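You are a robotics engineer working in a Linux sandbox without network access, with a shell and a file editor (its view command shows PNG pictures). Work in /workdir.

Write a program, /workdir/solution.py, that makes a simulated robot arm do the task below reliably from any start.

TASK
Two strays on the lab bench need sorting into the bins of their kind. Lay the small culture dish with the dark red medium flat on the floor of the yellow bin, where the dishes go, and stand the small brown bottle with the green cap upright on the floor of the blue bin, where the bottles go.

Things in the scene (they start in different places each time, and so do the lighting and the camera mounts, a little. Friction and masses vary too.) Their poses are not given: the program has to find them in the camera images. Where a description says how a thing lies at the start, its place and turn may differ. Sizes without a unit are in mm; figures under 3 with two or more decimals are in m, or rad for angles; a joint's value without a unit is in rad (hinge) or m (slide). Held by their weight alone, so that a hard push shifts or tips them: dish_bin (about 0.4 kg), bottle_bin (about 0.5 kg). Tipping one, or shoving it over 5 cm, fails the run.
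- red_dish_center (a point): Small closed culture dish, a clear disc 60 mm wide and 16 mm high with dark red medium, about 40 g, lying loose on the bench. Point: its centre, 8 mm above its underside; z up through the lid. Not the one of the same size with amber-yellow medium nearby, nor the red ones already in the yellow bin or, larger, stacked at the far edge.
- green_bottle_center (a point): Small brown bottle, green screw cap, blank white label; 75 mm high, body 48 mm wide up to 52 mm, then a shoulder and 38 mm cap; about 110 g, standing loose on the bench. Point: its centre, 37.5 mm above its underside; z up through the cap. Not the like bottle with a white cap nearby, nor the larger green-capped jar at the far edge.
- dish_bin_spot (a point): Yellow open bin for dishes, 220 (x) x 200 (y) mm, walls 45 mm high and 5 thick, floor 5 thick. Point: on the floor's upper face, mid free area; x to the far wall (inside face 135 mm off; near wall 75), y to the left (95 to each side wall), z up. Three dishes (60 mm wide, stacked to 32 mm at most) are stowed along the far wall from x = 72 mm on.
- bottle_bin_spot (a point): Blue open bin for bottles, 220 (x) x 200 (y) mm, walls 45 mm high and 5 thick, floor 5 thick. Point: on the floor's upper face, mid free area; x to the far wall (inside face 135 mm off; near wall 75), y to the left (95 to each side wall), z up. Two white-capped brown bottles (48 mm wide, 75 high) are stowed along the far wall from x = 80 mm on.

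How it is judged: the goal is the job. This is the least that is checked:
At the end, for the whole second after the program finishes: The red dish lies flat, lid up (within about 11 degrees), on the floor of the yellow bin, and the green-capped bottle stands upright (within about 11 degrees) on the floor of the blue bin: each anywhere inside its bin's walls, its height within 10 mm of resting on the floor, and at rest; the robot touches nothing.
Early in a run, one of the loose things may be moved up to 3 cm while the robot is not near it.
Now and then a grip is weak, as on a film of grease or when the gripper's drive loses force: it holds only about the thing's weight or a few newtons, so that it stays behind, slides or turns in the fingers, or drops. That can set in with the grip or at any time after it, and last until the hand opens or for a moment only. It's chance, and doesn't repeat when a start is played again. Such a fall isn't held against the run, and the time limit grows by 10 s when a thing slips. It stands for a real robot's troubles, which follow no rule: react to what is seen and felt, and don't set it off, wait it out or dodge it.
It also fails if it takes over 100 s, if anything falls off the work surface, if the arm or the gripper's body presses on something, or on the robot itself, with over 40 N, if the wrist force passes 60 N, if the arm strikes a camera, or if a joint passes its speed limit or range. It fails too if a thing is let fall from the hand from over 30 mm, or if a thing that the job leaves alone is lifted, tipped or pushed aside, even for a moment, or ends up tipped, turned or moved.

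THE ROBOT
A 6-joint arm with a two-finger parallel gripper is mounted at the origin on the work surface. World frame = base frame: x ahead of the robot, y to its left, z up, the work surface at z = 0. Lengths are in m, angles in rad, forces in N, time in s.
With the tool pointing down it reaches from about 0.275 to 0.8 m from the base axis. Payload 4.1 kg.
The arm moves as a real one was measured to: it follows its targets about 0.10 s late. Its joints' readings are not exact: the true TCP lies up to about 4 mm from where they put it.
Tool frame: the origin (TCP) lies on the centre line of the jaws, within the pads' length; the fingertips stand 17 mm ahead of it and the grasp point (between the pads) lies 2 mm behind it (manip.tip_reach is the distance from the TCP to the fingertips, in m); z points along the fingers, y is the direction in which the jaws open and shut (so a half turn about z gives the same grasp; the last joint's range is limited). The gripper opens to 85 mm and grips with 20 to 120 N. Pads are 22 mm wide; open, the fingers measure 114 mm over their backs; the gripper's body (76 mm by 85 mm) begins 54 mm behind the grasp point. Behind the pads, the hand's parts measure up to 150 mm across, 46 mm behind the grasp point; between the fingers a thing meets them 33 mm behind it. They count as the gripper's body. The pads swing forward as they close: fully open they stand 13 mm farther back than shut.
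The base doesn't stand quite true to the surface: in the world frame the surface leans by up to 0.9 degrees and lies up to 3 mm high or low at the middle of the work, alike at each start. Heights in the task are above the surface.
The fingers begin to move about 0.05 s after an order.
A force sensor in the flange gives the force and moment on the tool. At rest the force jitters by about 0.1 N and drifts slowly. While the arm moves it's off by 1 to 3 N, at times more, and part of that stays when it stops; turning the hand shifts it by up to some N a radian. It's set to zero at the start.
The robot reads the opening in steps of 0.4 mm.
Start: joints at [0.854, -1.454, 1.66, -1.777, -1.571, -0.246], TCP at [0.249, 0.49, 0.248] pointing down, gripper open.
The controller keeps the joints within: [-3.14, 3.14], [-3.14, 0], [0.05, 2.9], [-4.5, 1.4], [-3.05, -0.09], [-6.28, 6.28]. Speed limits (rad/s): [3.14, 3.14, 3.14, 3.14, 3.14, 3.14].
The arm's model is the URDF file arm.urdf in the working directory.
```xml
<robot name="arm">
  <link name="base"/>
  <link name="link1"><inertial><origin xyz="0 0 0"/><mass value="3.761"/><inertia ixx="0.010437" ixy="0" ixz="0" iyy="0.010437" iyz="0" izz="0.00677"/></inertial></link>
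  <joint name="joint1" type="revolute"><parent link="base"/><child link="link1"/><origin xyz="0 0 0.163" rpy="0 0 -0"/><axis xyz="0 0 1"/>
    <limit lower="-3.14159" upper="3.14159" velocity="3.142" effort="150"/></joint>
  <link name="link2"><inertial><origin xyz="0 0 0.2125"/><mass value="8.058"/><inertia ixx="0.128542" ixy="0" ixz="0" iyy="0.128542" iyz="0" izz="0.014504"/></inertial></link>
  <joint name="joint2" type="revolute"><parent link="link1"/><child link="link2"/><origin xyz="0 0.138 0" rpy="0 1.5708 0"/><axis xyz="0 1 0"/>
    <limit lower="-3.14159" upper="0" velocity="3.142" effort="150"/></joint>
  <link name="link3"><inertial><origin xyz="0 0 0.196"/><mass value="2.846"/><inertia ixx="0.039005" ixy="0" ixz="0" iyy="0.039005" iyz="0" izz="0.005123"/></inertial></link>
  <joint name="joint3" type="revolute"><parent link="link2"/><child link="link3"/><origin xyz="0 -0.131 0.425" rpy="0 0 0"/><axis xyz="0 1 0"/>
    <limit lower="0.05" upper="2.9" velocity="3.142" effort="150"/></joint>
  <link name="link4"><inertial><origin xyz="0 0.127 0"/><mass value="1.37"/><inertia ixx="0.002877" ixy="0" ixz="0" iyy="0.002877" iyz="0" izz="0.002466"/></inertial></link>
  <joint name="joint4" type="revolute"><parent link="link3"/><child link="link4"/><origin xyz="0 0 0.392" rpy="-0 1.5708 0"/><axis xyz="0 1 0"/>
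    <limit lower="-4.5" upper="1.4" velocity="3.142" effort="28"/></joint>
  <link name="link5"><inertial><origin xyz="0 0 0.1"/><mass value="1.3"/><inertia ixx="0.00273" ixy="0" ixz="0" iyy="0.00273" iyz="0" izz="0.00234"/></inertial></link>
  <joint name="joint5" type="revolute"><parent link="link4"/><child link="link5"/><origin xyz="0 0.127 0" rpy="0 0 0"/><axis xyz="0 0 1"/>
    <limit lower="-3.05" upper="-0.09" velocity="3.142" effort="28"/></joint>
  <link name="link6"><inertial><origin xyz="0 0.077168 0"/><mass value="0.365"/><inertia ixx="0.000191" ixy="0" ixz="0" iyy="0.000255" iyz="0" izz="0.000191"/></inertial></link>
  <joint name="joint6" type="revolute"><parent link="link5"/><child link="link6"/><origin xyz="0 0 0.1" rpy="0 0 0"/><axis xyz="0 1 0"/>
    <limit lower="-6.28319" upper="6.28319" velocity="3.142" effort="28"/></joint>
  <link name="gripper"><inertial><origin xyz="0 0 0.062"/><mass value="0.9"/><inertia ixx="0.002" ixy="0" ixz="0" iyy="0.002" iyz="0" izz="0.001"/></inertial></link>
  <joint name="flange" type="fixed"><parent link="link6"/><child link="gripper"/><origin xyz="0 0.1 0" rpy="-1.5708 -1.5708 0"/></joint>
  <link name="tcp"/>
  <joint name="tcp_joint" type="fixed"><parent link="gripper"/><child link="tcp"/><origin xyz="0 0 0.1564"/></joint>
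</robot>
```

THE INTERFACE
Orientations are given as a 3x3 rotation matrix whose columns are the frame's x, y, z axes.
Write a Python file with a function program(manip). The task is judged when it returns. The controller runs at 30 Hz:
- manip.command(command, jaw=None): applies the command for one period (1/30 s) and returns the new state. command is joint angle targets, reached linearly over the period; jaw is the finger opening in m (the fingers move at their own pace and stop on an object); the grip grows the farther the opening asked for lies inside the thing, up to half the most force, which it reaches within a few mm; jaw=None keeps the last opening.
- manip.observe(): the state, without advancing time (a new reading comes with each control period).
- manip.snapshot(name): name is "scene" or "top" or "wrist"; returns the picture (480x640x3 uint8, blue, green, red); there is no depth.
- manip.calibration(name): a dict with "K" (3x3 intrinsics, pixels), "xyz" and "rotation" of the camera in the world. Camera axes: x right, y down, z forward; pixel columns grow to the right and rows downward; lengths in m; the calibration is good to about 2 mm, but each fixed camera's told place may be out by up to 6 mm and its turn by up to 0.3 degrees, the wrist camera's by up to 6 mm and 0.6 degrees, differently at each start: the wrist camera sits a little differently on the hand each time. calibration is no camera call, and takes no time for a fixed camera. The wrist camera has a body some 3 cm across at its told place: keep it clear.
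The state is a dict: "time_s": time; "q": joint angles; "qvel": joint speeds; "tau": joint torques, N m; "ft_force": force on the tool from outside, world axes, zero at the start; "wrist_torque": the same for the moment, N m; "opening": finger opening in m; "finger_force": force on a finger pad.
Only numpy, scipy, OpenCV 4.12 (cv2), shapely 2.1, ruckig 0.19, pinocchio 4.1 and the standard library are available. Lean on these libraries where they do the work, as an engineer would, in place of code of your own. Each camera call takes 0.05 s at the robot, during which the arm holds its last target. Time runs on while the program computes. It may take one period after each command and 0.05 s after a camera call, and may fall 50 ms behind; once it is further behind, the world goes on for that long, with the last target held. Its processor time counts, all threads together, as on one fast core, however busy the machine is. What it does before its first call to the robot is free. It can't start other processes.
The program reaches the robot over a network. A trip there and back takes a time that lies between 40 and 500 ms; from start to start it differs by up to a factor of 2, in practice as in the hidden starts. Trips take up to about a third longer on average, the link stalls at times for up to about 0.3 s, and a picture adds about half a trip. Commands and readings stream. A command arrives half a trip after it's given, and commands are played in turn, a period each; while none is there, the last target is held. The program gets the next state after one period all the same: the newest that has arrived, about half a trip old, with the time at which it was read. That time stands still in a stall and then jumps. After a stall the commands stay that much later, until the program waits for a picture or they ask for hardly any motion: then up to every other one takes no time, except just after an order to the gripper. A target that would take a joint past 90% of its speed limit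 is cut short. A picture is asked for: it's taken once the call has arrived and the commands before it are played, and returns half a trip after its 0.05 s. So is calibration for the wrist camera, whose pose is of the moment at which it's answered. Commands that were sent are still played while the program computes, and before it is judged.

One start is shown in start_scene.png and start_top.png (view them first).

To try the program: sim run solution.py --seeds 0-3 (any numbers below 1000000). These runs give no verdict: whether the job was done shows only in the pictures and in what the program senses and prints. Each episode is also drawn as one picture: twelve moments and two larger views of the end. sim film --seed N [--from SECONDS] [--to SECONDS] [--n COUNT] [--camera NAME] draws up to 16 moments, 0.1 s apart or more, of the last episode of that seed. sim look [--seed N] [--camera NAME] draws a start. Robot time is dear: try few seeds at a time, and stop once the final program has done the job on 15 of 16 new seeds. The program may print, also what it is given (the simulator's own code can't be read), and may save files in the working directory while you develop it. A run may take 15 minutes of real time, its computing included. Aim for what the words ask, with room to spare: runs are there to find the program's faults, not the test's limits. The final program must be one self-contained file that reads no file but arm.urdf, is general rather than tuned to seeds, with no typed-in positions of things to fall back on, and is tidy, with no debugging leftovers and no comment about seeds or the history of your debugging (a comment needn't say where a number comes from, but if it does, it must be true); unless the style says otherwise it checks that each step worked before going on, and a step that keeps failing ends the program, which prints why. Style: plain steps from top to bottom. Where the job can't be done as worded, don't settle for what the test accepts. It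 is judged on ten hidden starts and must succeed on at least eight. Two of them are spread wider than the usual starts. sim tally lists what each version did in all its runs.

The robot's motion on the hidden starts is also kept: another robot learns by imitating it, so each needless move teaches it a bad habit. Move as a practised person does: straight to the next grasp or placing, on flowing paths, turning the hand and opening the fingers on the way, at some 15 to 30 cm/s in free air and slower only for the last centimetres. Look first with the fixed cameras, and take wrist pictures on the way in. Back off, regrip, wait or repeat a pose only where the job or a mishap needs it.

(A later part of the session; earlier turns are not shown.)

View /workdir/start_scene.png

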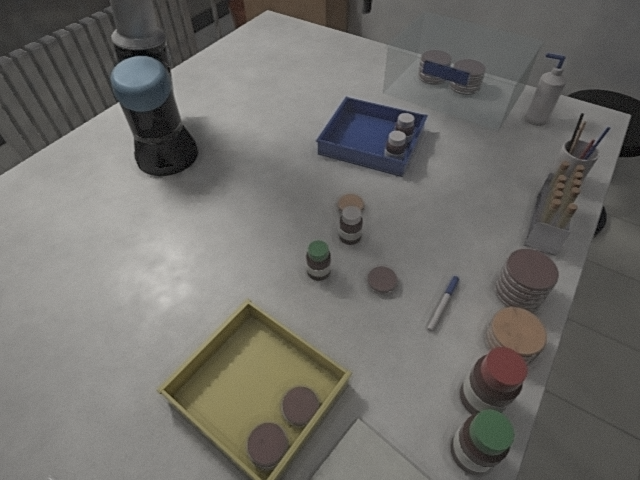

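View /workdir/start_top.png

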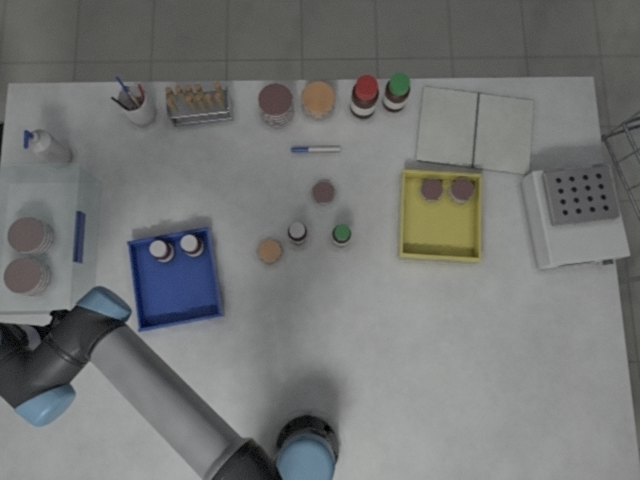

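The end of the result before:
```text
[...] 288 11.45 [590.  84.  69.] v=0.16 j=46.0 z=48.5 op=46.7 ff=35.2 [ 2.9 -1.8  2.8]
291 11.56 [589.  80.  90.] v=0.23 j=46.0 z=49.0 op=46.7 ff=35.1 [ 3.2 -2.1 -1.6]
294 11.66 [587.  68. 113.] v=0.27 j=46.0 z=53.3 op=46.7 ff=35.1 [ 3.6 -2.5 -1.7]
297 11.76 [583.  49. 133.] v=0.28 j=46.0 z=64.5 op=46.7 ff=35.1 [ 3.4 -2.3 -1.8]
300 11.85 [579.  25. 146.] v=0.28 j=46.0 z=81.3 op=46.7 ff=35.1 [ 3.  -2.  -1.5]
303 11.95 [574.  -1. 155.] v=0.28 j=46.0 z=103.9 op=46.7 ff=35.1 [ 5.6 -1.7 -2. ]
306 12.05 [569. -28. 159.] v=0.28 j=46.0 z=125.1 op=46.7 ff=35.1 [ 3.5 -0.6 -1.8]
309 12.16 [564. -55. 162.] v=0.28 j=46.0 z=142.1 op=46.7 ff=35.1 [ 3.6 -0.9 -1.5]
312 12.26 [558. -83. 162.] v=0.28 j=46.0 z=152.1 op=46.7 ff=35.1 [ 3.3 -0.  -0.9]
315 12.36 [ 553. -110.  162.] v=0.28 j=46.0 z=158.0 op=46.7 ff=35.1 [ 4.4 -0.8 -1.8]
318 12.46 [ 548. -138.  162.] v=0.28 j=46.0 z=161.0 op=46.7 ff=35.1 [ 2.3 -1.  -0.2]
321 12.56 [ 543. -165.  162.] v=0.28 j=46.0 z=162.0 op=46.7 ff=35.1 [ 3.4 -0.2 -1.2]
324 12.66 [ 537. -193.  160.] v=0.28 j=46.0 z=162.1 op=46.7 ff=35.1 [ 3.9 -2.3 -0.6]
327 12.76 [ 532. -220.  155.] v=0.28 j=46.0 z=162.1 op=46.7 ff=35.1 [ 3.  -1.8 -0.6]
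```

```bash
cd /workdir; for s in 10 16 19 21 22 28 30 32; do sim run dbg.py --seeds $s | grep -v -e release -e '^1 run'; done
```

```text
seed 10: ran (18.06 s, 0.08 s of it while the program computed)
  peaks (forces smoothed over 0.04 s; joint_speed as a share of its limit): {'wrist_N': 7.53, 'joint_speed': 0.43}
  printed:
    4.1 locate green True d=[ 6. -4.] z=113.6 yaw=63 op=85.0 ff=0.0 Fmax=2
    6.0 grasp green True d=[0. 0.] z=48.0 yaw=63 op=46.7 ff=31.2 Fmax=8
    8.2 touch_down green True d=[0. 0.] z=52.8 yaw=38 op=47.5 ff=6.2 Fmax=8
    10.5 locate red True d=[ 4. -3.] z=114.0 yaw=-22 op=85.0 ff=0.0 Fmax=3
    12.4 grasp red True d=[0. 0.] z=16.0 yaw=-22 op=59.0 ff=23.8 Fmax=15
    14.5 touch_down red True d=[0. 0.] z=20.9 yaw=-22 op=59.4 ff=8.9 Fmax=5
    15.6 seen_in_bin green True d=[0. 0.] z=116.5 yaw=-22 op=80.0 ff=0.0 Fmax=0
    16.2 seen_in_bin red True d=[0. 0.] z=116.5 yaw=-22 op=80.0 ff=0.0 Fmax=2
    Done: both strays are in their bins.
    data/run_81560.pkl
seed 10 drawn, picture: /workdir/pics/film_10_10.png
seed 16: ran (19.13 s, 0.07 s of it while the program computed)
  peaks (forces smoothed over 0.04 s; joint_speed as a share of its limit): {'wrist_N': 7.87, 'joint_speed': 0.5}
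  printed:
    4.0 locate green True d=[9. 5.] z=115.0 yaw=68 op=85.0 ff=0.0 Fmax=1
    5.7 grasp green True d=[0. 0.] z=48.0 yaw=68 op=46.7 ff=33.1 Fmax=3
    8.0 touch_down green True d=[0. 0.] z=53.0 yaw=38 op=47.5 ff=12.7 Fmax=8
    10.9 locate red True d=[10. 35.] z=114.2 yaw=178 op=85.0 ff=0.0 Fmax=5
    12.9 grasp red True d=[0. 0.] z=16.0 yaw=178 op=58.6 ff=28.8 Fmax=7
    15.7 touch_down red True d=[0. 0.] z=20.6 yaw=178 op=59.4 ff=9.0 Fmax=8
    16.8 seen_in_bin green True d=[0. 0.] z=111.4 yaw=178 op=80.0 ff=0.0 Fmax=0
    17.3 seen_in_bin red True d=[0. 0.] z=111.4 yaw=178 op=80.0 ff=0.0 Fmax=5
    Done: both strays are in their bins.
    data/run_28047.pkl
seed 16 drawn, picture: /workdir/pics/film_11_16.png
seed 19: ran (19.83 s, 0.09 s of it while the program computed)
  peaks (forces smoothed over 0.04 s; joint_speed as a share of its limit): {'wrist_N': 7.37, 'joint_speed': 0.27}
  printed:
    4.0 locate red True d=[-1. -8.] z=115.8 yaw=78 op=85.0 ff=0.0 Fmax=2
    6.1 grasp red True d=[0. 0.] z=16.0 yaw=78 op=58.6 ff=28.9 Fmax=4
    9.4 touch_down red True d=[0. 0.] z=20.8 yaw=23 op=59.4 ff=9.0 Fmax=7
    11.2 locate green True d=[-31.  -8.] z=112.5 yaw=48 op=85.0 ff=0.0 Fmax=1
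    13.2 grasp green True d=[0. 0.] z=48.0 yaw=53 op=46.7 ff=30.4 Fmax=7
    16.3 touch_down green True d=[0. 0.] z=52.8 yaw=28 op=47.5 ff=6.4 Fmax=6
    17.3 seen_in_bin red True d=[0. 0.] z=117.6 yaw=28 op=68.2 ff=0.0 Fmax=0
    17.9 seen_in_bin green True d=[0. 0.] z=117.6 yaw=28 op=68.2 ff=0.0 Fmax=1
    Done: both strays are in their bins.
    data/run_11543.pkl
seed 19 drawn, picture: /workdir/pics/film_12_19.png
seed 21: ran (19.94 s, 0.07 s of it while the program computed)
  peaks (forces smoothed over 0.04 s; joint_speed as a share of its limit): {'wrist_N': 6.86, 'joint_speed': 0.19}
  printed:
    3.4 locate green True d=[-7. -7.] z=115.4 yaw=63 op=85.0 ff=0.0 Fmax=1
    5.0 grasp green True d=[0. 0.] z=48.0 yaw=63 op=46.7 ff=35.6 Fmax=9
    7.4 touch_down green True d=[0. 0.] z=52.8 yaw=18 op=47.5 ff=13.5 Fmax=5
    9.2 locate red True d=[-8. -8.] z=114.2 yaw=18 op=85.0 ff=0.0 Fmax=2
    10.9 grasp red True d=[0. 0.] z=16.0 yaw=18 op=58.6 ff=32.2 Fmax=15
    The red dish slipped out of the fingers.
    12.8 locate red True d=[ 0. -1.] z=114.1 yaw=18 op=85.0 ff=0.0 Fmax=1
    14.6 grasp red True d=[0. 0.] z=16.0 yaw=18 op=58.6 ff=32.2 Fmax=14
    16.8 touch_down red True d=[0. 0.] z=21.0 yaw=18 op=59.4 ff=9.0 Fmax=6
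    17.9 seen_in_bin green True d=[0. 0.] z=117.4 yaw=18 op=80.0 ff=0.0 Fmax=0
    18.3 seen_in_bin red True d=[0. 0.] z=117.4 yaw=18 op=80.0 ff=0.0 Fmax=1
    Done: both strays are in their bins.
    data/run_81304.pkl
seed 21 drawn, picture: /workdir/pics/film_13_21.png
seed 22: ran (18.97 s, 0.1 s of it while the program computed)
  peaks (forces smoothed over 0.04 s; joint_speed as a share of its limit): {'wrist_N': 7.43, 'joint_speed': 0.36}
  printed:
    4.1 locate red True d=[ 5. -3.] z=113.9 yaw=103 op=85.0 ff=0.0 Fmax=2
    6.3 grasp red True d=[0. 0.] z=16.0 yaw=103 op=59.0 ff=23.7 Fmax=16
    9.0 touch_down red True d=[0. 0.] z=21.0 yaw=148 op=59.4 ff=8.9 Fmax=8
    10.9 locate green True d=[ 6. -1.] z=113.1 yaw=173 op=85.0 ff=0.0 Fmax=2
    12.8 grasp green True d=[0. 0.] z=48.0 yaw=173 op=46.7 ff=34.6 Fmax=9
    15.6 touch_down green True d=[0. 0.] z=53.0 yaw=173 op=47.5 ff=12.5 Fmax=8
    16.5 seen_in_bin red True d=[0. 0.] z=117.7 yaw=173 op=68.2 ff=0.0 Fmax=0
    17.1 seen_in_bin green True d=[0. 0.] z=117.7 yaw=173 op=68.2 ff=0.0 Fmax=2
    Done: both strays are in their bins.
    data/run_49141.pkl
seed 22 drawn, picture: /workdir/pics/film_14_22.png
seed 28: ran (20.5 s, 0.08 s of it while the program computed)
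  peaks (forces smoothed over 0.04 s; joint_speed as a share of its limit): {'wrist_N': 7.91, 'joint_speed': 0.45}
  printed:
    4.5 locate green True d=[ 6. -6.] z=114.6 yaw=63 op=85.0 ff=0.0 Fmax=1
    6.4 grasp green True d=[0. 0.] z=48.0 yaw=63 op=46.7 ff=32.8 Fmax=2
    9.6 touch_down green True d=[0. 0.] z=52.8 yaw=43 op=47.5 ff=12.2 Fmax=8
    12.3 locate red True d=[ 3. -7.] z=114.1 yaw=-42 op=85.0 ff=0.0 Fmax=2
    14.4 grasp red True d=[0. 0.] z=16.0 yaw=-42 op=59.0 ff=23.7 Fmax=15
    16.8 touch_down red True d=[0. 0.] z=21.0 yaw=-42 op=59.4 ff=8.9 Fmax=8
    17.9 seen_in_bin green True d=[0. 0.] z=117.0 yaw=-42 op=80.0 ff=0.0 Fmax=0
    18.5 seen_in_bin red True d=[0. 0.] z=117.0 yaw=-42 op=80.0 ff=0.0 Fmax=2
    Done: both strays are in their bins.
    data/run_52696.pkl
seed 28 drawn, picture: /workdir/pics/film_15_28.png
seed 30: ran (23.46 s, 0.1 s of it while the program computed)
  peaks (forces smoothed over 0.04 s; joint_speed as a share of its limit): {'wrist_N': 7.19, 'joint_speed': 0.31}
  printed:
    3.8 locate red True d=[6. 4.] z=116.0 yaw=63 op=85.0 ff=0.0 Fmax=1
    5.8 grasp red True d=[0. 0.] z=16.0 yaw=63 op=58.6 ff=31.5 Fmax=7
    8.0 touch_down red True d=[0. 0.] z=20.8 yaw=38 op=59.4 ff=9.0 Fmax=8
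    10.4 locate green True d=[8. 4.] z=114.1 yaw=38 op=85.0 ff=0.0 Fmax=1
    12.3 grasp green True d=[0. 0.] z=48.0 yaw=38 op=46.7 ff=25.7 Fmax=9
    15.0 touch_down green True d=[0. 0.] z=52.8 yaw=18 op=47.5 ff=4.9 Fmax=7
    15.9 seen_in_bin red False d=[0. 0.] z=110.7 yaw=18 op=68.2 ff=0.0 Fmax=0
    17.0 seen_in_bin green True d=[0. 0.] z=110.7 yaw=18 op=68.2 ff=0.0 Fmax=2
    20.8 locate red True d=[1. 1.] z=118.0 yaw=3 op=85.0 ff=0.0 Fmax=2
    21.5 seen_in_bin red True d=[0. 0.] z=118.0 yaw=3 op=85.0 ff=0.0 Fmax=1
    Done: both strays are in their bins.
    data/run_10376.pkl
seed 30 drawn, picture: /workdir/pics/film_16_30.png
seed 32: ran (17.87 s, 0.07 s of it while the program computed)
  peaks (forces smoothed over 0.04 s; joint_speed as a share of its limit): {'wrist_N': 5.68, 'joint_speed': 0.24}
  printed:
    4.1 locate red True d=[ -9. -39.] z=114.2 yaw=8 op=85.0 ff=0.0 Fmax=2
    6.2 grasp red True d=[0. 0.] z=16.0 yaw=18 op=58.6 ff=31.4 Fmax=7
    8.3 touch_down red True d=[0. 0.] z=20.8 yaw=18 op=59.4 ff=8.9 Fmax=5
    10.2 locate green True d=[  2. -10.] z=114.2 yaw=18 op=85.0 ff=0.0 Fmax=2
    11.9 grasp green True d=[0. 0.] z=48.0 yaw=18 op=47.1 ff=22.0 Fmax=16
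    14.0 touch_down green False d=[0. 0.] z=53.0 yaw=18 op=47.5 ff=1.9 Fmax=3
    15.1 locate green True d=[-1. -0.] z=117.1 yaw=18 op=85.0 ff=0.0 Fmax=2
    15.6 seen_in_bin red True d=[0. 0.] z=117.1 yaw=18 op=85.0 ff=0.0 Fmax=0
    16.1 seen_in_bin green True d=[0. 0.] z=117.1 yaw=18 op=85.0 ff=0.0 Fmax=2
    Done: both strays are in their bins.
    data/run_91926.pkl
seed 32 drawn, picture: /workdir/pics/film_17_32.png
```

```bash
cd /workdir; cat > t7.py <<'E'
from solution import *
import pickle,sys
R=[]
for f in ('10376','9823','11543','49141'):
  L,P,V=pickle.load(open(f'data/run_{f}.pkl','rb'));b=find_bin(View(*V[0]),'yellow',0)
  for im,c in V[1:]:
    if c['xyz'][2]<.5:continue
    v=View(im,c);u=v.to_pixels@([*b.spot,.01]-v.xyz);x,y=(u[:2]/u[2]).astype(int);w=np.s_[y-50:y+50,x-50:x+50]
    print(f,{k:round(float(a[y-2:y+3,x-2:x+3].mean()),3) for k,a in v.colour.items()})
    R.append(cv2.resize(np.vstack([im[w],cv2.applyColorMap((v.colour['red'][w]*800+40).clip(0,255).astype('uint8'),2)]),None,fx=3,fy=3))
cv2.imwrite('m1.png',np.hstack(R))
E
python3 t7.py; python3 t6.py data/run_81304.pkl 275 325 2
```

View /workdir/m1.png

```text
10376 {'red': 0.155, 'amber': 0.029, 'green': -0.202, 'yellow': 0.029, 'blue': -0.029}
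10376 {'red': 0.123, 'amber': 0.001, 'green': -0.135, 'yellow': 0.001, 'blue': -0.001}
9823 {'red': 0.212, 'amber': -0.03, 'green': -0.212, 'yellow': -0.03, 'blue': 0.03}
11543 {'red': 0.192, 'amber': -0.004, 'green': -0.192, 'yellow': -0.004, 'blue': 0.004}
49141 {'red': 0.216, 'amber': -0.03, 'green': -0.216, 'yellow': -0.03, 'blue': 0.03}
276 10.53 [507.   7.  17.] v=0.00 j=80.0 z=24.6 op=80.0 ff=0.0 [ 0.9 -1.1 -0.2]
278 10.59 [507.   7.  17.] v=0.00 j=58.0 z=20.7 op=80.0 ff=0.0 [ 0.6 -0.1 -0.3]
280 10.67 [507.   7.  17.] v=0.00 j=58.0 z=18.0 op=80.0 ff=0.0 [ 0.7 -0.4 -0. ]
282 10.73 [507.   7.  17.] v=0.00 j=58.0 z=17.1 op=80.0 ff=0.0 [ 0.7 -0.5  0.6]
284 10.80 [507.   7.  17.] v=0.00 j=58.0 z=16.9 op=73.2 ff=0.0 [ 0.4 -0.5  0.9]
286 10.86 [507.   7.  17.] v=0.00 j=58.0 z=16.9 op=65.1 ff=0.0 [ 0.7 -0.7  0.8]
288 10.93 [507.   7.  17.] v=0.00 j=58.0 z=17.2 op=58.6 ff=32.2 [-1.3  0.2  7.2]
290 10.99 [507.   7.  17.] v=0.01 j=58.0 z=17.2 op=58.6 ff=33.1 [-0.4 -0.1  5.8]
292 11.07 [507.   7.  19.] v=0.04 j=58.0 z=17.2 op=58.6 ff=33.2 [-0.2  0.1  6. ]
294 11.12 [507.   7.  24.] v=0.08 j=58.0 z=17.2 op=58.6 ff=33.4 [ 1.  -0.5  3. ]
296 11.20 [507.   8.  32.] v=0.14 j=58.0 z=17.2 op=59.4 ff=8.9 [ 0.3 -0.4 -0.3]
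298 11.27 [507.  11.  43.] v=0.19 j=58.0 z=18.2 op=59.7 ff=1.9 [ 1.  -0.6 -0.4]
300 11.33 [508.  18.  56.] v=0.23 j=58.0 z=21.1 op=59.7 ff=1.2 [ 0.6 -0.6 -1.3]
302 11.40 [509.  31.  68.] v=0.26 j=58.0 z=26.9 op=59.7 ff=0.6 [ 0.3 -0.7 -1.2]
304 11.46 [511.  46.  76.] v=0.24 j=58.0 z=34.6 op=58.2 ff=0.0 [-0.  -1.2 -1.7]
306 11.53 [513.  57.  80.] v=0.17 j=58.0 z=47.2 op=57.8 ff=0.0 [ 0.4 -1.1 -1. ]
308 11.59 [513.  65.  83.] v=0.10 j=58.0 z=57.7 op=57.8 ff=0.0 [ 0.2 -0.9  0.5]
310 11.67 [514.  69.  84.] v=0.03 j=58.0 z=69.6 op=57.8 ff=0.0 [ 0.8 -0.8 -0.6]
312 11.73 [514.  69.  84.] v=0.00 j=80.0 z=76.7 op=57.8 ff=0.0 [0.5 0.  0.2]
314 11.80 [514.  69.  84.] v=0.00 j=80.0 z=80.9 op=57.8 ff=0.0 [ 0.4 -0.5  1.6]
316 11.87 [514.  69.  84.] v=0.01 j=85.0 z=82.9 op=57.8 ff=0.0 [0.1 0.1 0.4]
318 11.93 [514.  68.  85.] v=0.02 j=85.0 z=83.6 op=60.5 ff=0.0 [ 0.4 -0.7  0. ]
320 11.99 [514.  68.  88.] v=0.06 j=85.0 z=83.7 op=68.6 ff=0.0 [ 0.4 -1.1  0.1]
322 12.07 [514.  67.  94.] v=0.11 j=85.0 z=83.8 op=78.5 ff=0.0 [ 0.5 -1.2  0.1]
324 12.12 [513.  63. 103.] v=0.15 j=85.0 z=84.2 op=84.6 ff=0.0 [-0.  -1.6 -0.1]
```

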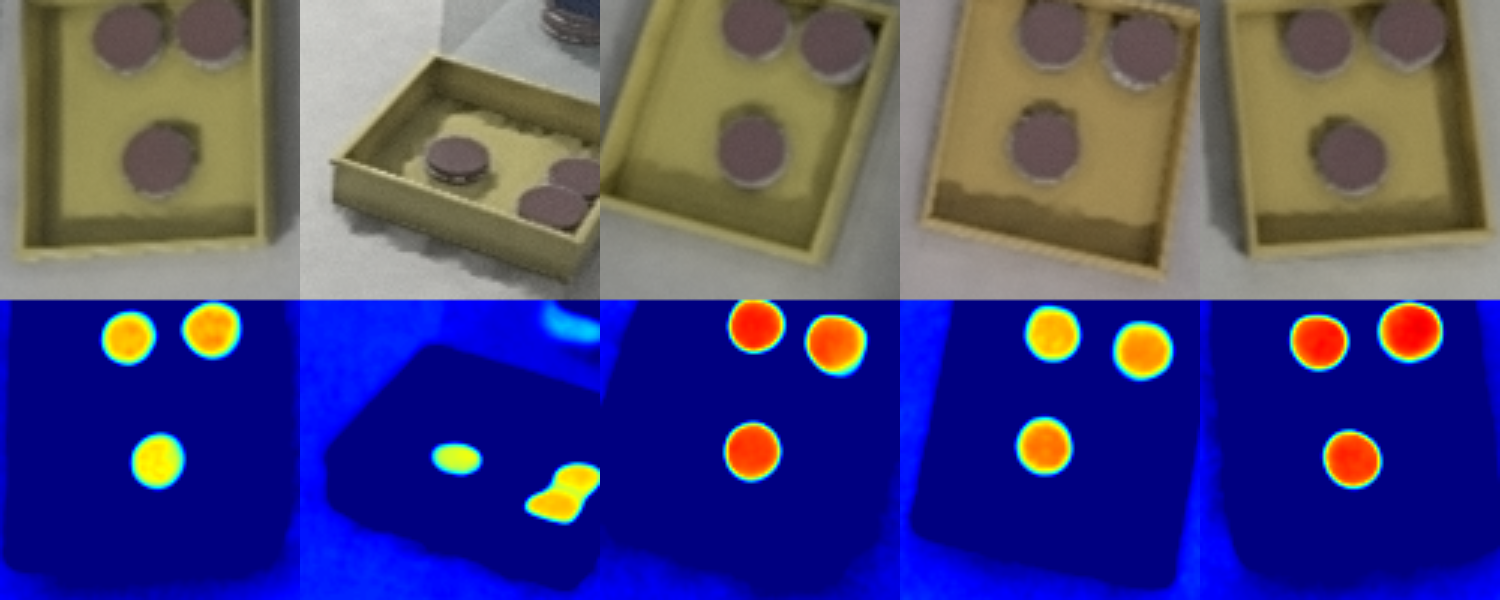

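```bash
cd /workdir; python3 - <<'E'
s=open('solution.py').read()
s=s.replace('''            misfit = np.hypot((seen_width / width - 1) / 0.20, stretch / 0.22)
''','''            blur = 4 * np.sqrt(shape.area / cv2.contourArea(blob))     # may trim this off the width
            seen_width = np.clip(width, seen_width, seen_width + blur)
            misfit = np.hypot((seen_width / width - 1) / 0.18, stretch / 0.22)
''')
s=s.replace('''EASED = 0.0005          # the same for about 8 N: the thing can slide up as it meets the floor
''','''EASED = 10              # grip for setting down: a thing that hangs low slides back up in the fingers
GRIP_RATE = 16000       # grip per m of jaw order
''')
s=s.replace('''        landing = np.linalg.norm(pose[:3] - goal[:3]) < 0.02
        return stray.width - (EASED if landing else FIRM)
''','''        if np.linalg.norm(pose[:3] - goal[:3]) < 0.02 <= np.linalg.norm(arm.pose[:3] - goal[:3]):
            return arm.jaw + np.clip((arm.state["finger_force"] - EASED) / GRIP_RATE, 0, 0.8 * FIRM)
        return arm.jaw
''')
open('solution.py','w').write(s)
E
cat > drop_tail.py <<'E'

_carry=carry;DROPPED=set()
def carry(arm,stray,ob):
    if stray.name in DROPPED:return _carry(arm,stray,ob)
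    DROPPED.add(stray.name);a=stray.xy.copy();L=np.linalg.norm(a-stray.bin.spot);fr=.15+.8*((a[0]*1e5)%1);cmd=arm.manip.command
    print('DROP at',round(fr,2),'dist to spot',round(L*(1-fr),3))
    arm.manip.command=lambda q,j:cmd(q,stray.width+.001 if fr*L<np.linalg.norm(arm.pose[:2]-a) and N.append(1) is None and len(N)<6 else j)
    N=[]
    r=_carry(arm,stray,ob);del arm.manip.command;return r
E
cat solution.py dbg_tail.py drop_tail.py > drop.py; sim run drop.py --seeds 11-14 | grep -v release
```

```text
seed 11: ran (21.62 s, 0.08 s of it while the program computed)
  peaks (forces smoothed over 0.04 s; joint_speed as a share of its limit): {'wrist_N': 9.44, 'joint_speed': 0.4}
  printed:
    3.7 locate red True d=[ 13. -25.] z=114.1 yaw=28 op=85.0 ff=0.0 Fmax=2
    5.5 grasp red True d=[0. 0.] z=16.0 yaw=28 op=58.6 ff=28.9 Fmax=12
    DROP at 0.31 dist to spot 0.163
    The red dish slipped out of the fingers.
    8.2 locate red True d=[ -0. -25.] z=115.0 yaw=23 op=85.0 ff=0.0 Fmax=1
    10.7 grasp red True d=[0. 0.] z=16.0 yaw=78 op=58.6 ff=28.9 Fmax=12
    12.7 touch_down red True d=[0. 0.] z=20.9 yaw=133 op=59.4 ff=10.1 Fmax=8
    15.3 locate green True d=[ 9. -3.] z=112.1 yaw=103 op=85.0 ff=0.0 Fmax=1
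    16.9 grasp green True d=[0. 0.] z=48.0 yaw=103 op=46.7 ff=35.1 Fmax=8
    DROP at 0.24 dist to spot 0.123
    The green-capped bottle slipped out of the fingers.
    Stopped: no camera shows the green-capped bottle the right way up.
    data/run_86611.pkl
seed 12: ran (21.71 s, 0.1 s of it while the program computed)
  peaks (forces smoothed over 0.04 s; joint_speed as a share of its limit): {'wrist_N': 8.97, 'joint_speed': 0.35}
  printed:
    3.9 locate red True d=[ 1. -8.] z=113.8 yaw=63 op=85.0 ff=0.0 Fmax=2
    5.7 grasp red True d=[0. 0.] z=16.0 yaw=63 op=58.6 ff=28.8 Fmax=14
    DROP at 0.33 dist to spot 0.174
    The red dish slipped out of the fingers.
    8.7 locate red True d=[-12.  16.] z=112.4 yaw=78 op=85.0 ff=0.0 Fmax=1
    10.6 grasp red True d=[0. 0.] z=16.0 yaw=68 op=58.6 ff=31.3 Fmax=10
    12.6 touch_down red True d=[0. 0.] z=20.8 yaw=23 op=59.4 ff=10.0 Fmax=8
    14.4 locate green True d=[ 4. -6.] z=112.7 yaw=43 op=85.0 ff=0.0 Fmax=1
    16.0 grasp green True d=[0. 0.] z=48.0 yaw=43 op=47.1 ff=26.7 Fmax=14
    DROP at 0.3 dist to spot 0.347
    The green-capped bottle slipped out of the fingers.
    Stopped: no camera shows the green-capped bottle the right way up.
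    data/run_72633.pkl
seed 13: ran (10.92 s, 0.1 s of it while the program computed)
  peaks (forces smoothed over 0.04 s; joint_speed as a share of its limit): {'wrist_N': 5.3, 'joint_speed': 0.35}
  printed:
    3.9 locate green True d=[-4. -5.] z=114.0 yaw=63 op=85.0 ff=0.0 Fmax=1
    5.6 grasp green True d=[0. 0.] z=48.0 yaw=63 op=46.7 ff=30.6 Fmax=6
    DROP at 0.35 dist to spot 0.231
    The green-capped bottle slipped out of the fingers.
    Stopped: no camera shows the green-capped bottle the right way up.
    data/run_57555.pkl
seed 14: ran (13.94 s, 0.12 s of it while the program computed)
  peaks (forces smoothed over 0.04 s; joint_speed as a share of its limit): {'wrist_N': 3.91, 'joint_speed': 0.28}
  printed:
    4.1 locate green True d=[ 4. -5.] z=115.5 yaw=63 op=85.0 ff=0.0 Fmax=1
    5.8 grasp green True d=[0. 0.] z=48.0 yaw=63 op=46.7 ff=30.1 Fmax=4
    DROP at 0.5 dist to spot 0.137
    The green-capped bottle slipped out of the fingers.
    8.8 locate green False d=[  35. -186.] z=117.0 yaw=34 op=85.0 ff=0.0 Fmax=1
    Stopped: no camera shows the green-capped bottle the right way up.
    data/run_64569.pkl
seed 11 drawn, picture: /workdir/pics/film_21_11.png
seed 12 drawn, picture: /workdir/pics/film_21_12.png
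seed 13 drawn, picture: /workdir/pics/film_21_13.png
seed 14 drawn, picture: /workdir/pics/film_21_14.png
4 run
```

```bash
cd /workdir; cat > t8.py <<'E'
import pickle,sys,cv2,numpy as np
R=[]
for f in sys.argv[1:]:
  L,P,V=pickle.load(open(f'data/run_{f}.pkl','rb'));R.append(np.hstack([v[0] for v in V[-3:]]))
cv2.imwrite('m1.png',np.vstack(R))
E
python3 t8.py 86611 72633 57555 64569; sim film --seed 13 --from 6.2 --to 9.2 --n 16
```

View /workdir/m1.png

```text
picture: /workdir/pics/part_0_13.png
```

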